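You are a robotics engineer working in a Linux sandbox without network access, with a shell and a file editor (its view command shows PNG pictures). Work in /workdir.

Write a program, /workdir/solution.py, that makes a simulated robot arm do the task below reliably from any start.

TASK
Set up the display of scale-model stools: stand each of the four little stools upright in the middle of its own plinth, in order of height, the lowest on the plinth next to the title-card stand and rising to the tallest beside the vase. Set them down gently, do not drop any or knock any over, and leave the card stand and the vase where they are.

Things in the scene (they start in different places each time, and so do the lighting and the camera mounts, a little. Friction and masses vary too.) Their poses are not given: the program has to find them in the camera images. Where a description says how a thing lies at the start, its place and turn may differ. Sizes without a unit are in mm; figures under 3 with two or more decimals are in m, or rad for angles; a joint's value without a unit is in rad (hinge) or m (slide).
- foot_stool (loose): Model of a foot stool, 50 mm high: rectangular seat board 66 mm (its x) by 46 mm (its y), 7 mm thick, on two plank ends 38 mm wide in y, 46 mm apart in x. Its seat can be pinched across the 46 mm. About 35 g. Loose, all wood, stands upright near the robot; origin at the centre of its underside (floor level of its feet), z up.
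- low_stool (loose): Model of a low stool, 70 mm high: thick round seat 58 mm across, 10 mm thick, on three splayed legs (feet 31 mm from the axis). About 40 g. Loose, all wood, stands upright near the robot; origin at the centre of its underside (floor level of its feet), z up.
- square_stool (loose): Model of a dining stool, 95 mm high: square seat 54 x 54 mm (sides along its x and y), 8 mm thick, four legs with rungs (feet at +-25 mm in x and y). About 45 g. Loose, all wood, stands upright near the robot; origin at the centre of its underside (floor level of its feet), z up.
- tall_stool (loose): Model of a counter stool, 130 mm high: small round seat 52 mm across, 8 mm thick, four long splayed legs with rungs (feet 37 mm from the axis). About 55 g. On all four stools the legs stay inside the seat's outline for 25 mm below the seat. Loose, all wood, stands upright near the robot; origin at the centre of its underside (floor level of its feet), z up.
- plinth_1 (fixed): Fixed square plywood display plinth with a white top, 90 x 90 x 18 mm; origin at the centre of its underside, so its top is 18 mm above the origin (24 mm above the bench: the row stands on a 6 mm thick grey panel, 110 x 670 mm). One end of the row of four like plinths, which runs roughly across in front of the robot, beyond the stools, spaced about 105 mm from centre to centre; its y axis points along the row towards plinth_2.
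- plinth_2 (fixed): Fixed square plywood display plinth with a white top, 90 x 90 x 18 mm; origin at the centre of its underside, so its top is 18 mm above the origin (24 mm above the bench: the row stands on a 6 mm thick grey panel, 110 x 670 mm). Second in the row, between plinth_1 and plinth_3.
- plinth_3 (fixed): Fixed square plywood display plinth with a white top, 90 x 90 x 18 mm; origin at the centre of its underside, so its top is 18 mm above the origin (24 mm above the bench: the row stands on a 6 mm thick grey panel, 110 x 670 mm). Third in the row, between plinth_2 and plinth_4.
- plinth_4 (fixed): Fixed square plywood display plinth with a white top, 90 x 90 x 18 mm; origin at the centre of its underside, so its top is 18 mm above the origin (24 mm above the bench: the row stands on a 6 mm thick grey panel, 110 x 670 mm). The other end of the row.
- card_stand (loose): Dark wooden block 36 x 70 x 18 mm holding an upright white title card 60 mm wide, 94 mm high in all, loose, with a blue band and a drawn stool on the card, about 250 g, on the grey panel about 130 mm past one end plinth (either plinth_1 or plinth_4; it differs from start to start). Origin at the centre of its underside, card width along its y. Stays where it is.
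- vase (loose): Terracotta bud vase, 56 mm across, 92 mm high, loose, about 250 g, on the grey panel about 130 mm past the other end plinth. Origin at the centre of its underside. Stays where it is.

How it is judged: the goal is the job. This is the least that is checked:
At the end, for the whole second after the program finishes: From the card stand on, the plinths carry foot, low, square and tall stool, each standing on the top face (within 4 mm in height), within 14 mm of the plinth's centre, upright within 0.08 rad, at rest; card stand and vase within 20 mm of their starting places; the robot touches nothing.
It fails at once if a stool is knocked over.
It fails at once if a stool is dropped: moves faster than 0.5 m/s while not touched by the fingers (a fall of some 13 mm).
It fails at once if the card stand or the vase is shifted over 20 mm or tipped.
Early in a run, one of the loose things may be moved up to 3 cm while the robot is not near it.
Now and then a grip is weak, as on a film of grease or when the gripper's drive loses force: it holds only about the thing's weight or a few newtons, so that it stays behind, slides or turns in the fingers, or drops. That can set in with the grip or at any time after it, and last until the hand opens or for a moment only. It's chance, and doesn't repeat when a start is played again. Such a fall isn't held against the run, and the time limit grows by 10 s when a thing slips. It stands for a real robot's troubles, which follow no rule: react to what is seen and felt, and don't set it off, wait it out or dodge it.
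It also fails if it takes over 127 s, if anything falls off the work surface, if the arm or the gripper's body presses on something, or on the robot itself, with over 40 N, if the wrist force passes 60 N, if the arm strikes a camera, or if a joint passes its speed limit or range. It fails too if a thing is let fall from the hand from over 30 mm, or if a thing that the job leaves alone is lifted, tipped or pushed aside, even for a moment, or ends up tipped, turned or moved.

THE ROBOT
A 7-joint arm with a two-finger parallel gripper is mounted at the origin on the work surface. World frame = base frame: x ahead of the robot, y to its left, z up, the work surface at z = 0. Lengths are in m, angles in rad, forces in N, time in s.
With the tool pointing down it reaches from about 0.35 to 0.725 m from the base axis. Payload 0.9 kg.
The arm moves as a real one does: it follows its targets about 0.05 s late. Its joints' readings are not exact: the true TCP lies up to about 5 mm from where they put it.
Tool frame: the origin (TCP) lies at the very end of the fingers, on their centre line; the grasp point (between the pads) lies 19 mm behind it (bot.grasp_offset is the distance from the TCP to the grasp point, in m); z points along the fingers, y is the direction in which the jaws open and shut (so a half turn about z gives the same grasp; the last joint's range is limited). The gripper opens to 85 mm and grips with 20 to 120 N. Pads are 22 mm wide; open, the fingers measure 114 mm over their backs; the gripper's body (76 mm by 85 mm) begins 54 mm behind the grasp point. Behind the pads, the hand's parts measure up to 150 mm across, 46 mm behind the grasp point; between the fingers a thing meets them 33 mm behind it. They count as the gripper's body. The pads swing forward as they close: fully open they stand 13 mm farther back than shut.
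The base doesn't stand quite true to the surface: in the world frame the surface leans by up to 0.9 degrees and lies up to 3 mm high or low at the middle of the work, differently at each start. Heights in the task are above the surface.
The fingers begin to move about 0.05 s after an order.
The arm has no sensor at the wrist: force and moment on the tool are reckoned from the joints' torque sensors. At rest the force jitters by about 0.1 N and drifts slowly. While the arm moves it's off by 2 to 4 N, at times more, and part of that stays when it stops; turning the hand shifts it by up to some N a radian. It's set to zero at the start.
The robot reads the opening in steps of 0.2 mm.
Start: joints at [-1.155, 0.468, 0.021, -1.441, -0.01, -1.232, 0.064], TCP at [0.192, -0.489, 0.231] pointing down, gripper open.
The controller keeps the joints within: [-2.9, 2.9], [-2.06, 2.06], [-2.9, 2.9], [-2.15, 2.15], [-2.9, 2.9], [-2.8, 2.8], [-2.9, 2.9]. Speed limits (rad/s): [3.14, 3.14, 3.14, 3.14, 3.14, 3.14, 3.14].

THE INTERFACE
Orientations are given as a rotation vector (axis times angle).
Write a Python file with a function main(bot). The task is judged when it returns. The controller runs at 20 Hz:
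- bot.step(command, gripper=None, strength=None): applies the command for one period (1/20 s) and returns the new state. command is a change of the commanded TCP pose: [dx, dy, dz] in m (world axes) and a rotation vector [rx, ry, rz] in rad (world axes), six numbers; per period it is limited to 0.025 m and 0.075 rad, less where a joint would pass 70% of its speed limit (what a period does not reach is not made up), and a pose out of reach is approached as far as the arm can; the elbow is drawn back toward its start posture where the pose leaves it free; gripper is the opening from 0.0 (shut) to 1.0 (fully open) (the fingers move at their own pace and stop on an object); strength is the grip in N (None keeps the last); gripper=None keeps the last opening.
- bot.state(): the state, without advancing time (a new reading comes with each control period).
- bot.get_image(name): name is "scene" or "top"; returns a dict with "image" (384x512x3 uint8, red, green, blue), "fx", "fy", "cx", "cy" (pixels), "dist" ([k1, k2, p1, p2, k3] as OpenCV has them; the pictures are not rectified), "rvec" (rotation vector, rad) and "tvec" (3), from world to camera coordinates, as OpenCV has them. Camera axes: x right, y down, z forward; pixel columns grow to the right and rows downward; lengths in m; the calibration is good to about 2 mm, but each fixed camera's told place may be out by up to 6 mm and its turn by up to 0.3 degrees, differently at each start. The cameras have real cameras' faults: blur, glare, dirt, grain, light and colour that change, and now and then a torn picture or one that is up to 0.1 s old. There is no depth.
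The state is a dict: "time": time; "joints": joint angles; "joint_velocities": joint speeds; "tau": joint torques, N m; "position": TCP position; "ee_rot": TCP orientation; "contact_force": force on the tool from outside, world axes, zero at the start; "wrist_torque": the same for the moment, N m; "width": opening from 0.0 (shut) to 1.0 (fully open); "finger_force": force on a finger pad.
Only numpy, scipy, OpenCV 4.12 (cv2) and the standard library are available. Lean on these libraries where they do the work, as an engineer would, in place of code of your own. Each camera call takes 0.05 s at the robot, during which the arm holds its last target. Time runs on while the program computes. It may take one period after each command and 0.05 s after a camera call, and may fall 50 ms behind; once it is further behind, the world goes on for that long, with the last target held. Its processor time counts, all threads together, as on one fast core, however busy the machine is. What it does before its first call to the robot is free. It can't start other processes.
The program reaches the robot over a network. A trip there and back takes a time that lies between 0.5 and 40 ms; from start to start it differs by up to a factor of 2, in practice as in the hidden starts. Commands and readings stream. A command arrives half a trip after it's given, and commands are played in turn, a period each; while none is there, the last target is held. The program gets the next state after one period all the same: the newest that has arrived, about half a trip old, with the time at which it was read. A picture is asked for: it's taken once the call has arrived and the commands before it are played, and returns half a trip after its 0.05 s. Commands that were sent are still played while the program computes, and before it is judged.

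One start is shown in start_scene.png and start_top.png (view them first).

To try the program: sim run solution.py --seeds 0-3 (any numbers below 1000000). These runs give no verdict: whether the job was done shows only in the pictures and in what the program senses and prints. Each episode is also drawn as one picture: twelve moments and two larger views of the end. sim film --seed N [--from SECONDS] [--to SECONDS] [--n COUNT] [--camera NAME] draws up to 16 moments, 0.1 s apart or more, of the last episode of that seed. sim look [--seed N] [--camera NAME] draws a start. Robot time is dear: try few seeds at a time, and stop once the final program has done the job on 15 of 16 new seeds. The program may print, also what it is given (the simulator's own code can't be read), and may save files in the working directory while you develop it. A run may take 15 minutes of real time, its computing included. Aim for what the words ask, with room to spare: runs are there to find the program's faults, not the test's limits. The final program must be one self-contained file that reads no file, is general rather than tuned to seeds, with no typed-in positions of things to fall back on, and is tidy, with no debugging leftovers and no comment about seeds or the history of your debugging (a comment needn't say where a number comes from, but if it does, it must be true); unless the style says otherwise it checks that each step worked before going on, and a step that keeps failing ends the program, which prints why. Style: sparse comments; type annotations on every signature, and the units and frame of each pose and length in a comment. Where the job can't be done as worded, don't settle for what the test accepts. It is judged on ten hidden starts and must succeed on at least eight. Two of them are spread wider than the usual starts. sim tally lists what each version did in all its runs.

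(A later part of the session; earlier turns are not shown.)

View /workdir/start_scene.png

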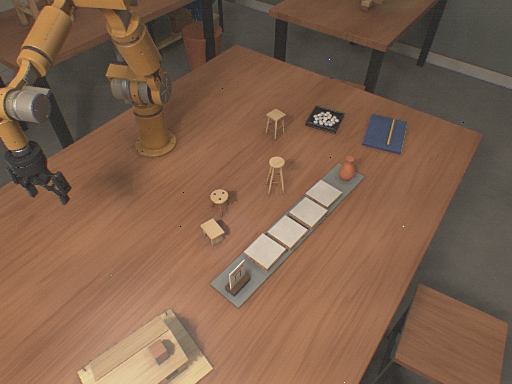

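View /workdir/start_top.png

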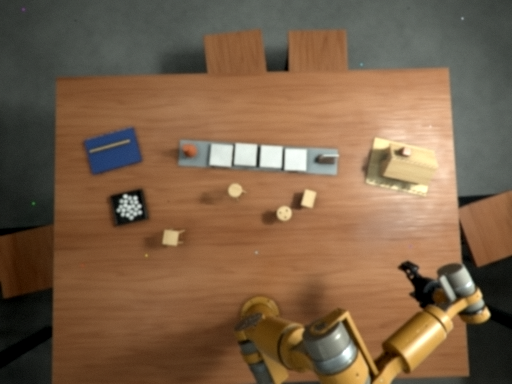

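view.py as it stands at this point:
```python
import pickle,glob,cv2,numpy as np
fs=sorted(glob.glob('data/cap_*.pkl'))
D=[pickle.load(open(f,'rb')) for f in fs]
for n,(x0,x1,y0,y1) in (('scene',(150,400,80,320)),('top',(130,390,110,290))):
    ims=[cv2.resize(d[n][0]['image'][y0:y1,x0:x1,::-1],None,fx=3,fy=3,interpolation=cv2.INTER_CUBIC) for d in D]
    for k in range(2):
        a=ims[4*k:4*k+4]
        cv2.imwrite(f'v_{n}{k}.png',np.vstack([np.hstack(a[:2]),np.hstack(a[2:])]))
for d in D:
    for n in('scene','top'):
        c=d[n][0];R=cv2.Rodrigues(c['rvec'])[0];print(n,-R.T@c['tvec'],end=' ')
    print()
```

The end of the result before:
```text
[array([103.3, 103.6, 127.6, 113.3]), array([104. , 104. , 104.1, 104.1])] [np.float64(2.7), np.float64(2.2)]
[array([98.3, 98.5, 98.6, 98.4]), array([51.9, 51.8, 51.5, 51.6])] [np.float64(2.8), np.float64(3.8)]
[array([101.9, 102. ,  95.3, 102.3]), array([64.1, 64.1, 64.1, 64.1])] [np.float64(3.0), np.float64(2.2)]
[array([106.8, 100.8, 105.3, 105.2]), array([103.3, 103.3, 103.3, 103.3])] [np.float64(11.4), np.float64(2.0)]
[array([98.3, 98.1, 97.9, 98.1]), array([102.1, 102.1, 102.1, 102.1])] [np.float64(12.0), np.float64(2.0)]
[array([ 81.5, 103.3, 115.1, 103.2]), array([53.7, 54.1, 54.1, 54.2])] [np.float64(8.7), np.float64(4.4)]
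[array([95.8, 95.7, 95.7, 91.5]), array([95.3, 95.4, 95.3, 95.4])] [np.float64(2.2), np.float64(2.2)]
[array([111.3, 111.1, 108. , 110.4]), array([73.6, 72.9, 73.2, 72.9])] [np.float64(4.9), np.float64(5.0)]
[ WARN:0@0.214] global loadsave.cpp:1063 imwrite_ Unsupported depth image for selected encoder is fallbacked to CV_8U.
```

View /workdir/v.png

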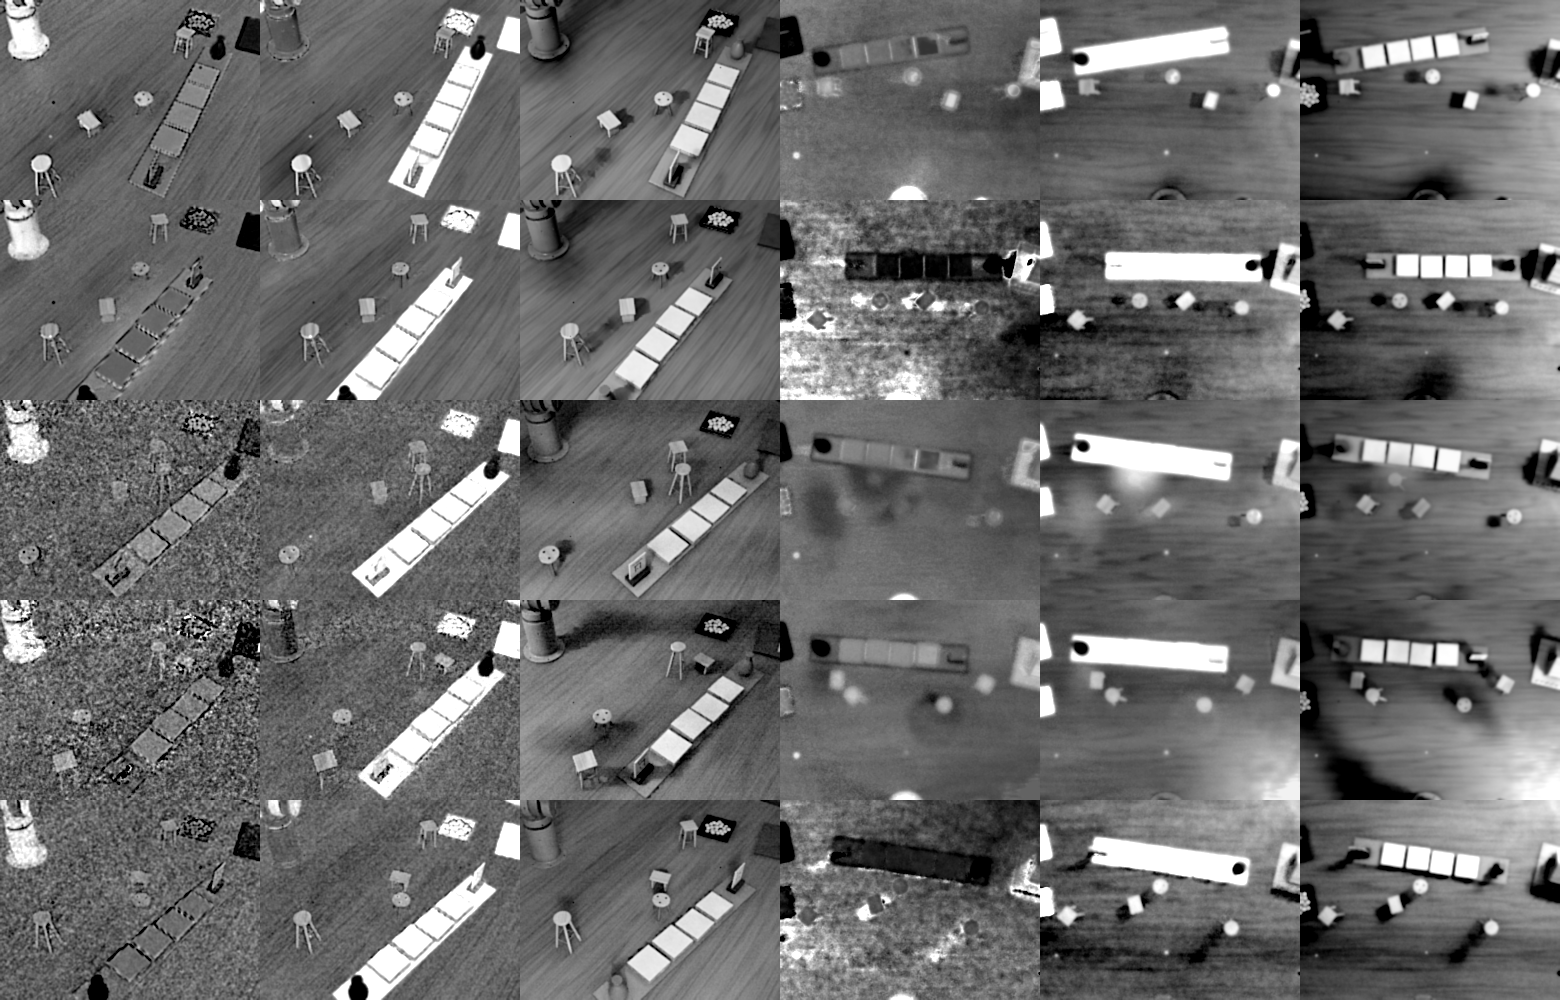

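```bash
cd /workdir; cat > vision.py <<'E'
"""Stand four model stools on their plinths, rising in height from the card stand to the vase.

Lengths are in m, angles in rad, forces in N and times in s. Positions and yaws (about z) are in
the world frame unless a comment names another frame.
"""
from __future__ import annotations

import itertools
from dataclasses import dataclass
from typing import Any, Callable

import cv2
import numpy as np
from scipy.optimize import minimize
from scipy.spatial.transform import Rotation

cv2.setNumThreads(1)

Array = np.ndarray


@dataclass(frozen=True)
class Shape:
    """A seat or a plinth: a level slab, with its sizes in m in the thing's own frame."""

    name: str
    height: float  # top face above the underside of the thing
    length: float  # along x
    width: float  # along y, the way it is pinched
    thickness: float
    radius: float  # of the whole thing about its z axis
    symmetry: float  # rad, least turn that maps the slab onto itself; 0 if it is round


FOOT = Shape("foot stool", 0.050, 0.066, 0.046, 0.007, 0.040, np.pi)
LOW = Shape("low stool", 0.070, 0.058, 0.058, 0.010, 0.035, 0.0)
SQUARE = Shape("square stool", 0.095, 0.054, 0.054, 0.008, 0.040, np.pi / 2)
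TALL = Shape("tall stool", 0.130, 0.052, 0.052, 0.008, 0.041, 0.0)
STOOLS = (FOOT, LOW, SQUARE, TALL)
PLINTH = Shape("plinth", 0.018, 0.090, 0.090, 0.0, 0.064, np.pi / 2)

PLINTH_TOP = 0.024  # m above the bench
PLINTH_PITCH = 0.105  # m along the row
ORNAMENT_GAP = 0.130  # m along the row, from an end plinth to the card stand or the vase

CAMERAS = ("top", "scene")
CAMERA_TRUST = np.array([0.6, 0.4])
MAP_ORIGIN = np.array([0.16, -0.54])  # m, world x and y of the first cell of the search map
MAP_SIZE = (256, 432)  # cells along world x and y
CELL = 0.0025  # m


class Failure(Exception):
    """A step that could not be made to work."""


def heading(yaw: float) -> Array:
    return np.array([np.cos(yaw), np.sin(yaw)])


def wrap(angle: float, period: float) -> float:
    return (angle + period / 2) % period - period / 2


def outline(shape: Shape, yaw: float) -> tuple[Array, Array]:
    """Points on the slab's rim (m, from the centre of its top, world axes) and their normals."""
    if shape.symmetry:
        along = np.linspace(-0.88, 0.88, 16)
        sides = np.array([[1.0, 0, 0], [0, 1, 0], [-1, 0, 0], [0, -1, 0]])
        normals = np.repeat(sides, len(along), axis=0)
        points = normals + np.tile(along, 4)[:, None] * normals[:, [1, 0, 2]]
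    else:
        around = np.linspace(0, 2 * np.pi, 64, endpoint=False)
        points = normals = np.c_[np.cos(around), np.sin(around), 0 * around]
    turn = cv2.Rodrigues(np.array([0.0, 0.0, yaw]))[0].T
    return (points * [shape.length / 2, shape.width / 2, 0]) @ turn, normals @ turn


class View:
    """A burst of pictures from one camera, merged into one undistorted log-colour image."""

    def __init__(self, shots: list[dict[str, Any]], shift: Array) -> None:
        # shift: m, world; where this camera sees a point, less where the point is taken to be
        shot = shots[0]
        matrix = np.array([[shot["fx"], 0, shot["cx"]], [0, shot["fy"], shot["cy"]], [0, 0, 1]])
        logs = np.array([cv2.log(s["image"].astype(np.float32) + 30) for s in shots])
        levels = np.array([cv2.mean(log)[:3] for log in logs], np.float32)
        logs -= (levels - levels.mean(axis=0))[:, None, None]
        trimmed = (logs.sum(axis=0) - logs.max(axis=0) - logs.min(axis=0)) / (len(shots) - 2)
        self.image = cv2.undistort(cv2.GaussianBlur(trimmed, (0, 0), 0.5), matrix, shot["dist"])
        rotation = cv2.Rodrigues(np.asarray(shot["rvec"]))[0]
        self.eye = -rotation.T @ shot["tvec"] - shift  # m, world
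        self.projection = matrix @ rotation

    def pixels(self, points: Array) -> Array:
        rays = (points - self.eye) @ self.projection.T
        return rays[:, :2] / rays[:, 2:]

    def colours(self, points: Array) -> Array:
        where = self.pixels(points).astype(np.float32)[None]
        return cv2.remap(self.image, where, None, cv2.INTER_CUBIC,
                         borderMode=cv2.BORDER_REPLICATE)[0]

    def plan(self, z: float) -> Array:
        """The image laid on the search map at world height z (m): columns along x, rows along y."""
        cell_to_world = np.c_[[CELL, 0, 0], [0, CELL, 0], np.r_[MAP_ORIGIN, z] - self.eye]
        return cv2.warpPerspective(self.image, self.projection @ cell_to_world, MAP_SIZE,
                                   flags=cv2.INTER_LINEAR | cv2.WARP_INVERSE_MAP,
                                   borderMode=cv2.BORDER_REPLICATE)

    def edges(self, z: float) -> Array:
        """Edges of plan(z) as vectors at twice the edge's angle, so polarity does not matter."""
        plan = self.plan(z)
        gx = cv2.Sobel(plan, cv2.CV_32F, 1, 0, scale=1 / 8)
        gy = cv2.Sobel(plan, cv2.CV_32F, 0, 1, scale=1 / 8)
        xx, yy, xy = (cv2.transform(g, np.ones((1, 3))) for g in (gx * gx, gy * gy, gx * gy))
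        power = xx + yy + 0.05 ** 2
        return cv2.merge([(xx - yy) / power, 2 * xy / power])

    def rim_contrast(self, shape: Shape, pose: Array) -> float:
        """Edge strength along the slab's rim; pose is x, y, z (m) of its top and yaw, world."""
        rim, normals = outline(shape, pose[3])
        rim = rim + pose[:3]
        facing = normals @ (self.eye - pose[:3]) > 0
        points = np.r_[rim, rim - np.outer(facing, [0, 0, shape.thickness])]
        across = 0.0025 * np.r_[normals, normals]  # m
        inside, outside = np.split(self.colours(np.r_[points - across, points + across]), 2)
        return float(np.log1p(np.linalg.norm(inside - outside, axis=1) / 0.1).mean())


def match_outline(edges: Array, shape: Shape, yaw: float) -> Array:
    """For each map cell, the share (up to 1) of the slab's rim that is seen about it."""
    rim, normals = outline(shape, yaw)
    half = int(np.abs(rim).max() / CELL) + 2
    template = np.zeros((2 * half + 1, 2 * half + 1, 2), np.float32)
    columns, rows = np.rint(rim[:, :2] / CELL + half).astype(int).T
    nx, ny = normals[:, :2].T
    np.add.at(template, (rows, columns), np.c_[nx * nx - ny * ny, 2 * nx * ny] / len(rim))
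    return np.pad(cv2.matchTemplate(edges, template, cv2.TM_CCORR), half)


def maximise(score: Callable[[Array], float], start: Array, steps: list[float]) -> Array:
    simplex = np.r_[np.zeros((1, len(start))), np.eye(len(start))]
    found = minimize(lambda u: -score(start + u * steps), simplex[0], method="Nelder-Mead",
                     options={"initial_simplex": simplex, "xatol": 0.05, "fatol": 0.002})
    return start + found.x * steps


def peaks(score: Array, count: int, spacing: float) -> list[tuple[int, int]]:
    """Columns and rows of the best cells of a score map, at least `spacing` (m) apart."""
    score = score.copy()
    cells = []
    for _ in range(count):
        cells.append(cv2.minMaxLoc(score)[3])
        cv2.circle(score, cells[-1], round(spacing / CELL), -1.0, cv2.FILLED)
    return cells


def find_plinths(view: View) -> Array:
    """Centres of the plinths' tops (m, world, as this view has them), from right to left."""
    white = view.plan(PLINTH_TOP).min(axis=2)
    places = (np.arange(4) - 1.5) * PLINTH_PITCH  # m along the row from its middle
    half = np.array([72, 92])  # cells
    dx, dy = np.meshgrid(*(np.arange(-h, h + 1) * CELL for h in half))
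    rows = []
    for yaw in np.arange(-0.56, 0.57, 0.04):
        across = np.abs(dx * np.cos(yaw) + dy * np.sin(yaw))
        along = np.abs(dy * np.cos(yaw) - dx * np.sin(yaw) - places[:, None, None]).min(axis=0)
        outside = np.maximum(across, along) - PLINTH.width / 2
        tops, border = outside < 0, (outside >= 0) & (outside < 0.010)
        template = (tops / tops.sum() - border / border.sum()).astype(np.float32)
        _, score, _, cell = cv2.minMaxLoc(cv2.matchTemplate(white, template, cv2.TM_CCORR))
        rows.append((score, yaw, MAP_ORIGIN + (cell + half) * CELL))
    score, yaw, middle = max(rows, key=lambda row: row[0])
    if score < 0.15:
        raise Failure("the row of plinths is not to be seen")

    def whiter_inside(pose: Array) -> float:  # pose: x, y (m) and yaw, world
        rim, normals = outline(PLINTH, pose[2])
        rim = rim + [pose[0], pose[1], PLINTH_TOP]
        step = np.exp(view.colours(rim - 0.003 * normals)) - np.exp(view.colours(rim + 0.003 * normals))
        return float(np.arcsinh(step[:, 2] / 20).mean())

    guesses = middle + np.outer(places, heading(yaw + np.pi / 2))
    fits = [maximise(whiter_inside, np.r_[xy, yaw], [0.002, 0.002, 0.03]) for xy in guesses]
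    return np.array([[x, y, PLINTH_TOP] for x, y, _ in fits])


def row_ends(plinths: Array) -> Array:
    """Where the ornaments stand (m, world), past the first and past the last plinth."""
    along = (plinths[-1] - plinths[0]) / np.linalg.norm(plinths[-1] - plinths[0])
    return np.array([plinths[0] - ORNAMENT_GAP * along, plinths[-1] + ORNAMENT_GAP * along])


def order_from_card(views: list[View], plinths: Array) -> Array:
    """The plinths (m, world), ordered so that the last is the one beside the terracotta vase."""
    patch = np.array(list(itertools.product(np.linspace(-0.03, 0.03, 21), repeat=2)))  # m
    redness = np.zeros(2)
    for view, (index, end) in itertools.product(views, enumerate(row_ends(plinths))):
        white = np.median(view.colours(plinths), axis=0)
        colours = np.exp(view.colours(end + np.pad(patch, ((0, 0), (0, 1)))) - white)
        redness[index] += np.percentile(colours[:, 0] - colours[:, 1], 85) / len(views)
    print("redness", redness)  # DEBUG
    if abs(redness[1] - redness[0]) < 0.04:
        raise Failure("cannot tell the vase from the card stand")
    return plinths if redness[1] > redness[0] else plinths[::-1]


def seat_candidates(views: list[View], shape: Shape, plinths: Array) -> list[tuple[float, Array]]:
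    """Scores and poses (x, y, z of the top in m, yaw; world) where both cameras show this seat."""
    yaws = np.arange(0, shape.symmetry - 0.01, np.pi / 12) if shape.symmetry else [0.0]
    found = []
    for floor in (0.0, PLINTH_TOP):
        z = floor + shape.height
        top, scene = (view.edges(z - shape.thickness / 4) for view in views)
        slack = np.ones((5, 5), np.uint8)
        scores = np.array([match_outline(top, shape, yaw).clip(0)
                           * cv2.dilate(match_outline(scene, shape, yaw), slack) for yaw in yaws])
        for column, row in peaks(scores.max(axis=0), 3, 0.03):
            xy = MAP_ORIGIN + CELL * np.array([column, row])
            on_plinth = np.linalg.norm(plinths[:, :2] - xy, axis=1).min() < PLINTH.width / 2
            if on_plinth == (floor > 0):
                by_yaw = scores[:, row, column]
                found.append((float(np.sqrt(by_yaw.max())), np.r_[xy, z, yaws[by_yaw.argmax()]]))
    return found


def find_stools(views: list[View], plinths: Array) -> dict[Shape, Array]:
    """Seat poses (x, y, z of the top in m, yaw; world) of the stools that stand upright."""
    candidates = [(score, shape, pose) for shape in STOOLS
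                  for score, pose in seat_candidates(views, shape, plinths)]
    seats: dict[Shape, Array] = {}
    print("  cands", [(s.name[:3], round(c, 2)) for c, s, p in sorted(candidates, key=lambda c: -c[0])[:7]])  # DEBUG
    for score, shape, pose in sorted(candidates, key=lambda candidate: -candidate[0]):
        taken = any(np.linalg.norm(pose[:2] - seat[:2]) < 0.04 for seat in seats.values())
        if score > 0.35 and shape not in seats and not taken:
            seats[shape] = maximise(lambda p: sum(v.rim_contrast(shape, p) for v in views), pose,
                                    [0.002, 0.002, 0.003, 0.08])
    return seats
E
cat > t1.py <<'E'
import pickle,glob,time,sys
from vision import *
np.set_printoptions(precision=4,suppress=True,linewidth=150)
rows=[]
for f in sorted(glob.glob('data/cap_*.pkl'))[int(sys.argv[1]):int(sys.argv[2])]:
    d=pickle.load(open(f,'rb'));t=time.process_time()
    vs=[View(d[n],np.zeros(3)) for n in CAMERAS];t0=time.process_time()
    P=np.array([find_plinths(v) for v in vs]);t1=time.process_time()
    print(f,np.round((P[1]-P[0])[:,:2]*1000,1).tolist())
    pl=np.tensordot(CAMERA_TRUST,P,1)
    vs=[View(d[n],(p-pl).mean(0)) for n,p in zip(CAMERAS,P)]
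    pl=order_from_card(vs,pl);t2=time.process_time()
    S=find_stools(vs,pl);print('  t',np.array([t0-t,t1-t0,time.process_time()-t2]),pl[0],pl[3])
    r=[]
    print('  ',[S[s]-[0,0,s.height,0] for s in STOOLS if s in S])
    for s in STOOLS:
        for v in vs:
            if s not in S: r.append(np.zeros((180,180,3)));continue
            c=v.pixels(S[s][None,:3])[0];k=6
            M=np.array([[k,0,90-k*c[0]],[0,k,90-k*c[1]]])
            im=cv2.warpAffine(np.exp(v.image)-30,M,(180,180),flags=cv2.INTER_CUBIC)[...,::-1].copy()
            for p in v.pixels(outline(s,S[s][3])[0]+S[s][:3])[::2]: cv2.circle(im,tuple(np.rint((p-c)*k+90).astype(int).tolist()),1,(255,0,0),-1)
            r.append(im)
    rows.append(np.hstack(r))
cv2.imwrite('v.png',np.vstack(rows).clip(0,255).astype(np.uint8))
E
python3 t1.py 0 8
```

View /workdir/v.png

```text
data/cap_1799214245383.pkl [[-1.7, 1.1], [-1.3, 1.1], [7.3, -7.5], [-1.1, 26.0]]
redness [-0.0306  0.1089]
  cands [('low', 0.93), ('tal', 0.91), ('foo', 0.9), ('squ', 0.7), ('squ', 0.46), ('low', 0.45), ('foo', 0.43)]
  t [0.0532 0.1067 0.6088] [0.6534 0.1378 0.024 ] [0.5776 0.4456 0.024 ]
   [array([ 0.4537, -0.1713, -0.0057,  2.8648]), array([ 0.5471, -0.0102, -0.0049,  0.1016]), array([ 0.4949,  0.3322, -0.0024,  0.1178]), array([ 0.4965, -0.4   , -0.0049,  0.0405])]
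data/cap_1799214245398.pkl [[-7.0, 2.4], [-7.4, 3.6], [-9.0, 3.9], [-8.2, 4.7]]
redness [0.2725 0.0621]
  cands [('tal', 0.89), ('foo', 0.88), ('low', 0.88), ('squ', 0.79), ('foo', 0.48), ('low', 0.48), ('foo', 0.43)]
  t [0.0311 0.0907 0.5919] [0.6189 0.0747 0.024 ] [ 0.6245 -0.2389  0.024 ]
   [array([ 0.4702, -0.0885, -0.0015,  2.321 ]), array([0.4658, 0.0995, 0.0013, 0.0335]), array([0.3852, 0.3386, 0.0042, 0.854 ]), array([ 0.4423, -0.3023, -0.005 ,  0.0558])]
data/cap_1799214245490.pkl [[4.5, -70.0], [34.2, -15.4], [-13.5, -8.8], [8.1, -11.9]]
redness [0.167  0.0223]
  cands [('low', 0.59), ('tal', 0.59), ('foo', 0.58), ('squ', 0.54), ('foo', 0.47), ('squ', 0.46), ('foo', 0.44)]
  t [0.0231 0.1069 0.5919] [0.664 0.008 0.024] [ 0.5764 -0.2428  0.024 ]
   [array([ 0.372 , -0.3315,  0.0134,  0.6335]), array([ 0.5203,  0.1491,  0.0129, -0.0054]), array([ 0.5283, -0.1017,  0.0026,  0.1222]), array([0.3706, 0.3198, 0.0109, 0.1194])]
data/cap_1799214245552.pkl [[19.6, 31.4], [-11.4, 5.1], [6.1, 4.8], [-13.9, 8.0]]
redness [0.2147 0.0167]
  cands [('low', 0.74), ('foo', 0.55), ('tal', 0.5), ('squ', 0.47), ('foo', 0.45), ('foo', 0.41), ('foo', 0.4)]
  t [0.023  0.1011 0.5942] [0.6655 0.1042 0.024 ] [ 0.5689 -0.2138  0.024 ]
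   [array([0.442 , 0.0133, 0.0068, 2.4097]), array([ 0.4047, -0.3574, -0.0059, -0.0037]), array([0.4563, 0.2241, 0.0115, 0.8633]), array([0.5452, 0.106 , 0.0052, 0.1079])]
data/cap_1799214251394.pkl [[12.1, -114.6], [-58.5, -98.9], [-0.4, -111.9], [-14.7, -101.5]]
redness [0.1708 0.0436]
  cands [('tal', 0.49), ('foo', 0.43), ('foo', 0.4), ('tal', 0.4), ('squ', 0.38), ('tal', 0.36), ('squ', 0.35)]
  t [0.027  0.1052 0.5632] [0.6637 0.0698 0.024 ] [ 0.5721 -0.2397  0.024 ]
   [array([ 0.6573, -0.1498,  0.0318,  1.5601]), array([0.4913, 0.4292, 0.0063, 0.1317]), array([ 0.4837, -0.1364, -0.0032, -0.1999])]
data/cap_1799214251586.pkl [[-35.6, 13.4], [-15.7, 6.6], [1.9, 5.2], [1.7, 4.6]]
redness [0.197  0.0052]
  cands [('low', 0.88), ('tal', 0.84), ('foo', 0.8), ('squ', 0.66), ('tal', 0.58), ('foo', 0.5), ('squ', 0.46)]
  t [0.0262 0.0934 0.5643] [0.6525 0.0246 0.024 ] [ 0.6016 -0.2815  0.024 ]
   [array([ 0.4567,  0.1204, -0.0088,  0.2896]), array([ 0.5313,  0.0165, -0.0095,  0.0473]), array([ 0.4068,  0.3815, -0.004 ,  0.8895]), array([ 0.3704, -0.2607, -0.0099,  0.1401])]
data/cap_1799214251665.pkl [[25.8, 26.9], [-2.7, 5.4], [-2.6, 7.0], [-2.3, 7.5]]
redness [0.1591 0.0154]
  cands [('low', 0.91), ('tal', 0.86), ('squ', 0.82), ('foo', 0.78), ('foo', 0.45), ('foo', 0.41), ('foo', 0.41)]
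  t [0.0206 0.1037 0.5875] [0.6557 0.0705 0.024 ] [ 0.5643 -0.2518  0.024 ]
   [array([ 0.5205,  0.0572,  0.0018, -0.082 ]), array([ 0.4218, -0.0568, -0.0017,  0.1993]), array([ 0.4856, -0.3257, -0.0001,  1.0868]), array([0.4502, 0.289 , 0.0042, 0.1115])]
data/cap_1799214251746.pkl [[-19.2, 107.9], [-24.0, 110.9], [-22.3, 107.1], [36.4, 117.8]]
redness [0.008  0.1225]
  cands [('squ', 0.49), ('tal', 0.45), ('low', 0.45), ('squ', 0.44), ('foo', 0.43), ('low', 0.43), ('foo', 0.41)]
  t [0.0212 0.0987 0.5826] [0.6613 0.0096 0.024 ] [0.5659 0.3151 0.024 ]
   [array([0.631 , 0.1306, 0.0273, 0.161 ]), array([ 0.6884, -0.2079,  0.0027, -0.0503]), array([0.4299, 0.1332, 0.0011, 0.5934]), array([ 0.4671, -0.0243, -0.0023,  0.0136])]
```

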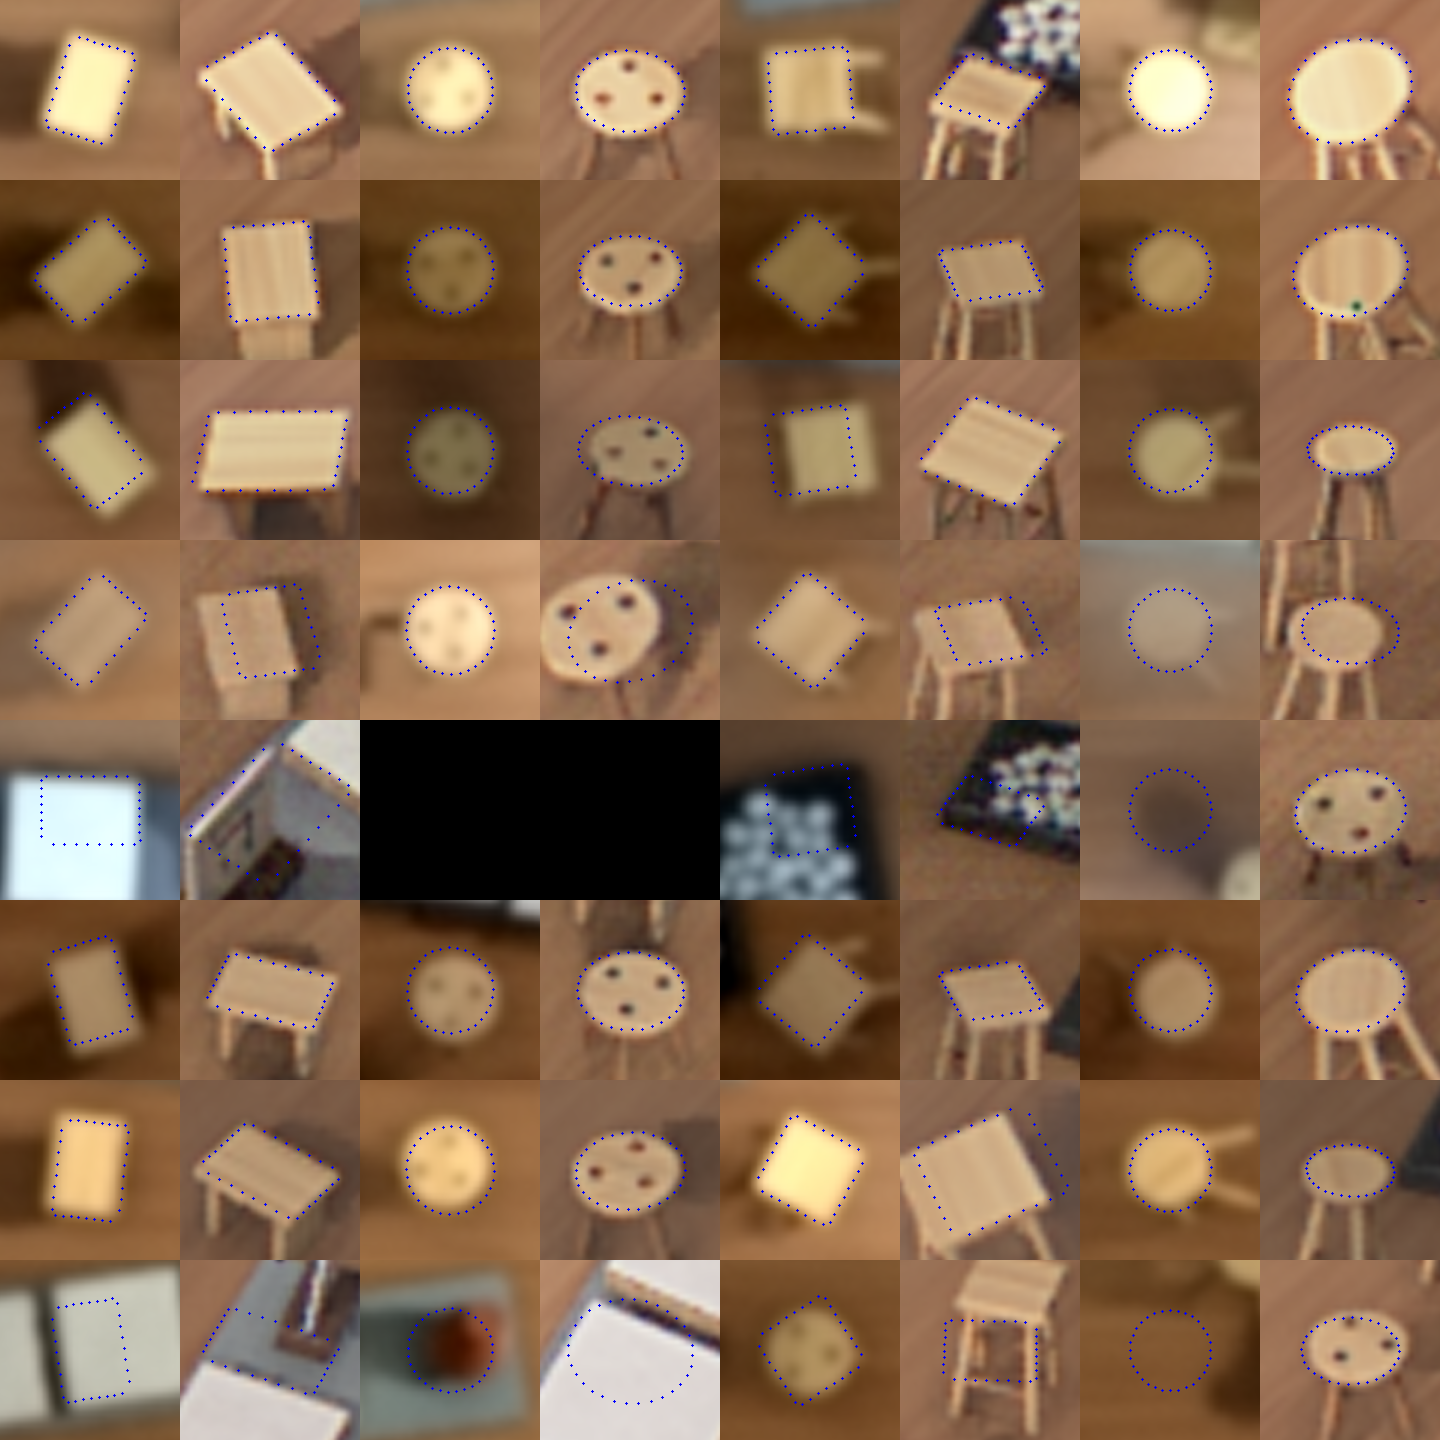

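```bash
cd /workdir; python3 - <<'E'
s=open('vision.py').read()
s=s.replace("cv2.minMaxLoc(cv2.matchTemplate(white, template, cv2.TM_CCORR))","cv2.minMaxLoc(cv2.filter2D(white, -1, template))").replace("MAP_ORIGIN + (cell + half) * CELL","MAP_ORIGIN + CELL * np.array(cell)")
open('vision.py','w').write(s)
E
python3 t1.py 0 8
```

View /workdir/v.png

```text
data/cap_1799214245383.pkl [[-1.2, 2.7], [-1.9, 3.0], [-1.5, 0.9], [-1.3, 1.5]]
redness [0.0736 0.265 ]
  cands [('low', 0.94), ('tal', 0.91), ('foo', 0.9), ('squ', 0.71), ('squ', 0.51), ('foo', 0.43), ('foo', 0.42)]
  t [0.0687 0.4535 0.7106] [ 0.6878 -0.0679  0.024 ] [0.6329 0.2429 0.024 ]
   [array([ 0.4552, -0.1704, -0.0045,  2.8612]), array([ 0.5482, -0.0097, -0.0049,  0.1027]), array([ 0.4958,  0.3327, -0.0025,  0.0923]), array([ 0.4974, -0.399 , -0.0034,  0.0558])]
data/cap_1799214245398.pkl [[-7.2, 2.1], [-7.5, 3.6], [-9.0, 4.0], [-8.3, 4.6]]
redness [0.272  0.0623]
  cands [('tal', 0.89), ('low', 0.88), ('foo', 0.88), ('squ', 0.79), ('foo', 0.48), ('low', 0.48), ('low', 0.43)]
  t [0.0342 0.4258 0.7471] [0.619  0.0748 0.024 ] [ 0.6246 -0.2388  0.024 ]
   [array([ 0.4702, -0.0882, -0.0019,  2.33  ]), array([0.4653, 0.1005, 0.0004, 0.019 ]), array([0.3853, 0.3385, 0.0044, 0.8507]), array([ 0.4423, -0.3021, -0.0051,  0.058 ])]
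data/cap_1799214245490.pkl [[7.6, -10.5], [8.1, -11.8], [6.5, -11.1], [7.8, -10.8]]
redness [0.0583 0.278 ]
  cands [('tal', 0.88), ('low', 0.88), ('squ', 0.76), ('foo', 0.76), ('foo', 0.47), ('low', 0.43), ('squ', 0.42)]
  t [0.0255 0.3853 0.6751] [ 0.656  -0.0927  0.024 ] [0.6813 0.2194 0.024 ]
   [array([ 0.3657, -0.3346,  0.0023,  0.6631]), array([0.5184, 0.1553, 0.0001, 0.0035]), array([ 0.5279, -0.1086,  0.0001,  0.1529]), array([0.3656, 0.3257, 0.0013, 0.0914])]
data/cap_1799214245552.pkl [[-11.6, 4.9], [-11.7, 7.2], [-13.8, 7.9], [-13.7, 10.1]]
redness [0.0703 0.2452]
  cands [('low', 0.89), ('foo', 0.7), ('tal', 0.67), ('squ', 0.66), ('foo', 0.45), ('tal', 0.42), ('foo', 0.39)]
  t [0.0369 0.4062 0.6554] [ 0.6359 -0.1036  0.024 ] [0.6777 0.209  0.024 ]
   [array([0.4364, 0.0116, 0.0013, 2.386 ]), array([ 0.3979, -0.3609, -0.0058,  0.2591]), array([0.4515, 0.2237, 0.0062, 0.8714]), array([0.5442, 0.1071, 0.0012, 0.044 ])]
data/cap_1799214251394.pkl [[1.6, -2.9], [0.1, -1.3], [-1.8, -2.0], [-2.8, 0.2]]
redness [0.0808 0.2788]
  cands [('low', 0.88), ('squ', 0.87), ('tal', 0.82), ('foo', 0.67), ('low', 0.44), ('low', 0.4), ('squ', 0.39)]
  t [0.0274 0.4248 0.6507] [ 0.6534 -0.0999  0.024 ] [0.6717 0.2166 0.024 ]
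   [array([ 0.5449,  0.2729,  0.0037, -0.1154]), array([ 0.4377, -0.1616, -0.0055,  0.1368]), array([ 0.518 , -0.3242, -0.0067,  1.0288]), array([0.4784, 0.1934, 0.    , 0.1532])]
data/cap_1799214251586.pkl [[1.7, 4.2], [1.8, 5.2], [1.7, 4.3], [1.4, 5.8]]
redness [0.2946 0.0653]
  cands [('low', 0.93), ('tal', 0.92), ('foo', 0.87), ('squ', 0.7), ('tal', 0.6), ('foo', 0.53), ('low', 0.53)]
  t [0.0378 0.3989 0.6909] [0.6649 0.13   0.024 ] [ 0.6203 -0.1817  0.024 ]
   [array([0.4559, 0.1142, 0.0036, 0.2959]), array([0.5303, 0.0112, 0.0011, 0.0559]), array([0.4078, 0.3736, 0.0045, 0.9147]), array([ 0.3715, -0.2636,  0.0006,  0.0556])]
data/cap_1799214251665.pkl [[-2.5, 5.4], [-2.3, 7.4], [-2.5, 7.4], [-3.2, 9.0]]
redness [0.0814 0.29  ]
  cands [('low', 0.92), ('tal', 0.87), ('squ', 0.85), ('foo', 0.79), ('low', 0.44), ('foo', 0.39), ('low', 0.37)]
  t [0.0291 0.454  0.7559] [ 0.6314 -0.1404  0.024 ] [0.6705 0.1749 0.024 ]
   [array([ 0.5224,  0.0593,  0.0006, -0.1178]), array([ 0.4236, -0.0548, -0.0022,  0.0596]), array([ 0.4828, -0.3294, -0.0047,  1.0958]), array([0.4509, 0.2918, 0.0015, 0.0355])]
data/cap_1799214251746.pkl [[-1.1, 5.0], [-2.5, 5.8], [-3.4, 5.6], [-4.6, 6.8]]
redness [0.2631 0.0583]
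  cands [('low', 0.9), ('tal', 0.85), ('foo', 0.76), ('squ', 0.75), ('low', 0.49), ('low', 0.48), ('foo', 0.42)]
  t [0.0296 0.4346 0.7612] [0.632  0.1756 0.024 ] [ 0.6866 -0.1393  0.024 ]
   [array([ 0.4556, -0.1912, -0.0005,  2.5092]), array([ 0.4293,  0.0926,  0.003 , -0.011 ]), array([0.4045, 0.2515, 0.0071, 0.3167]), array([ 0.5347, -0.1228, -0.001 ,  0.0301])]
```

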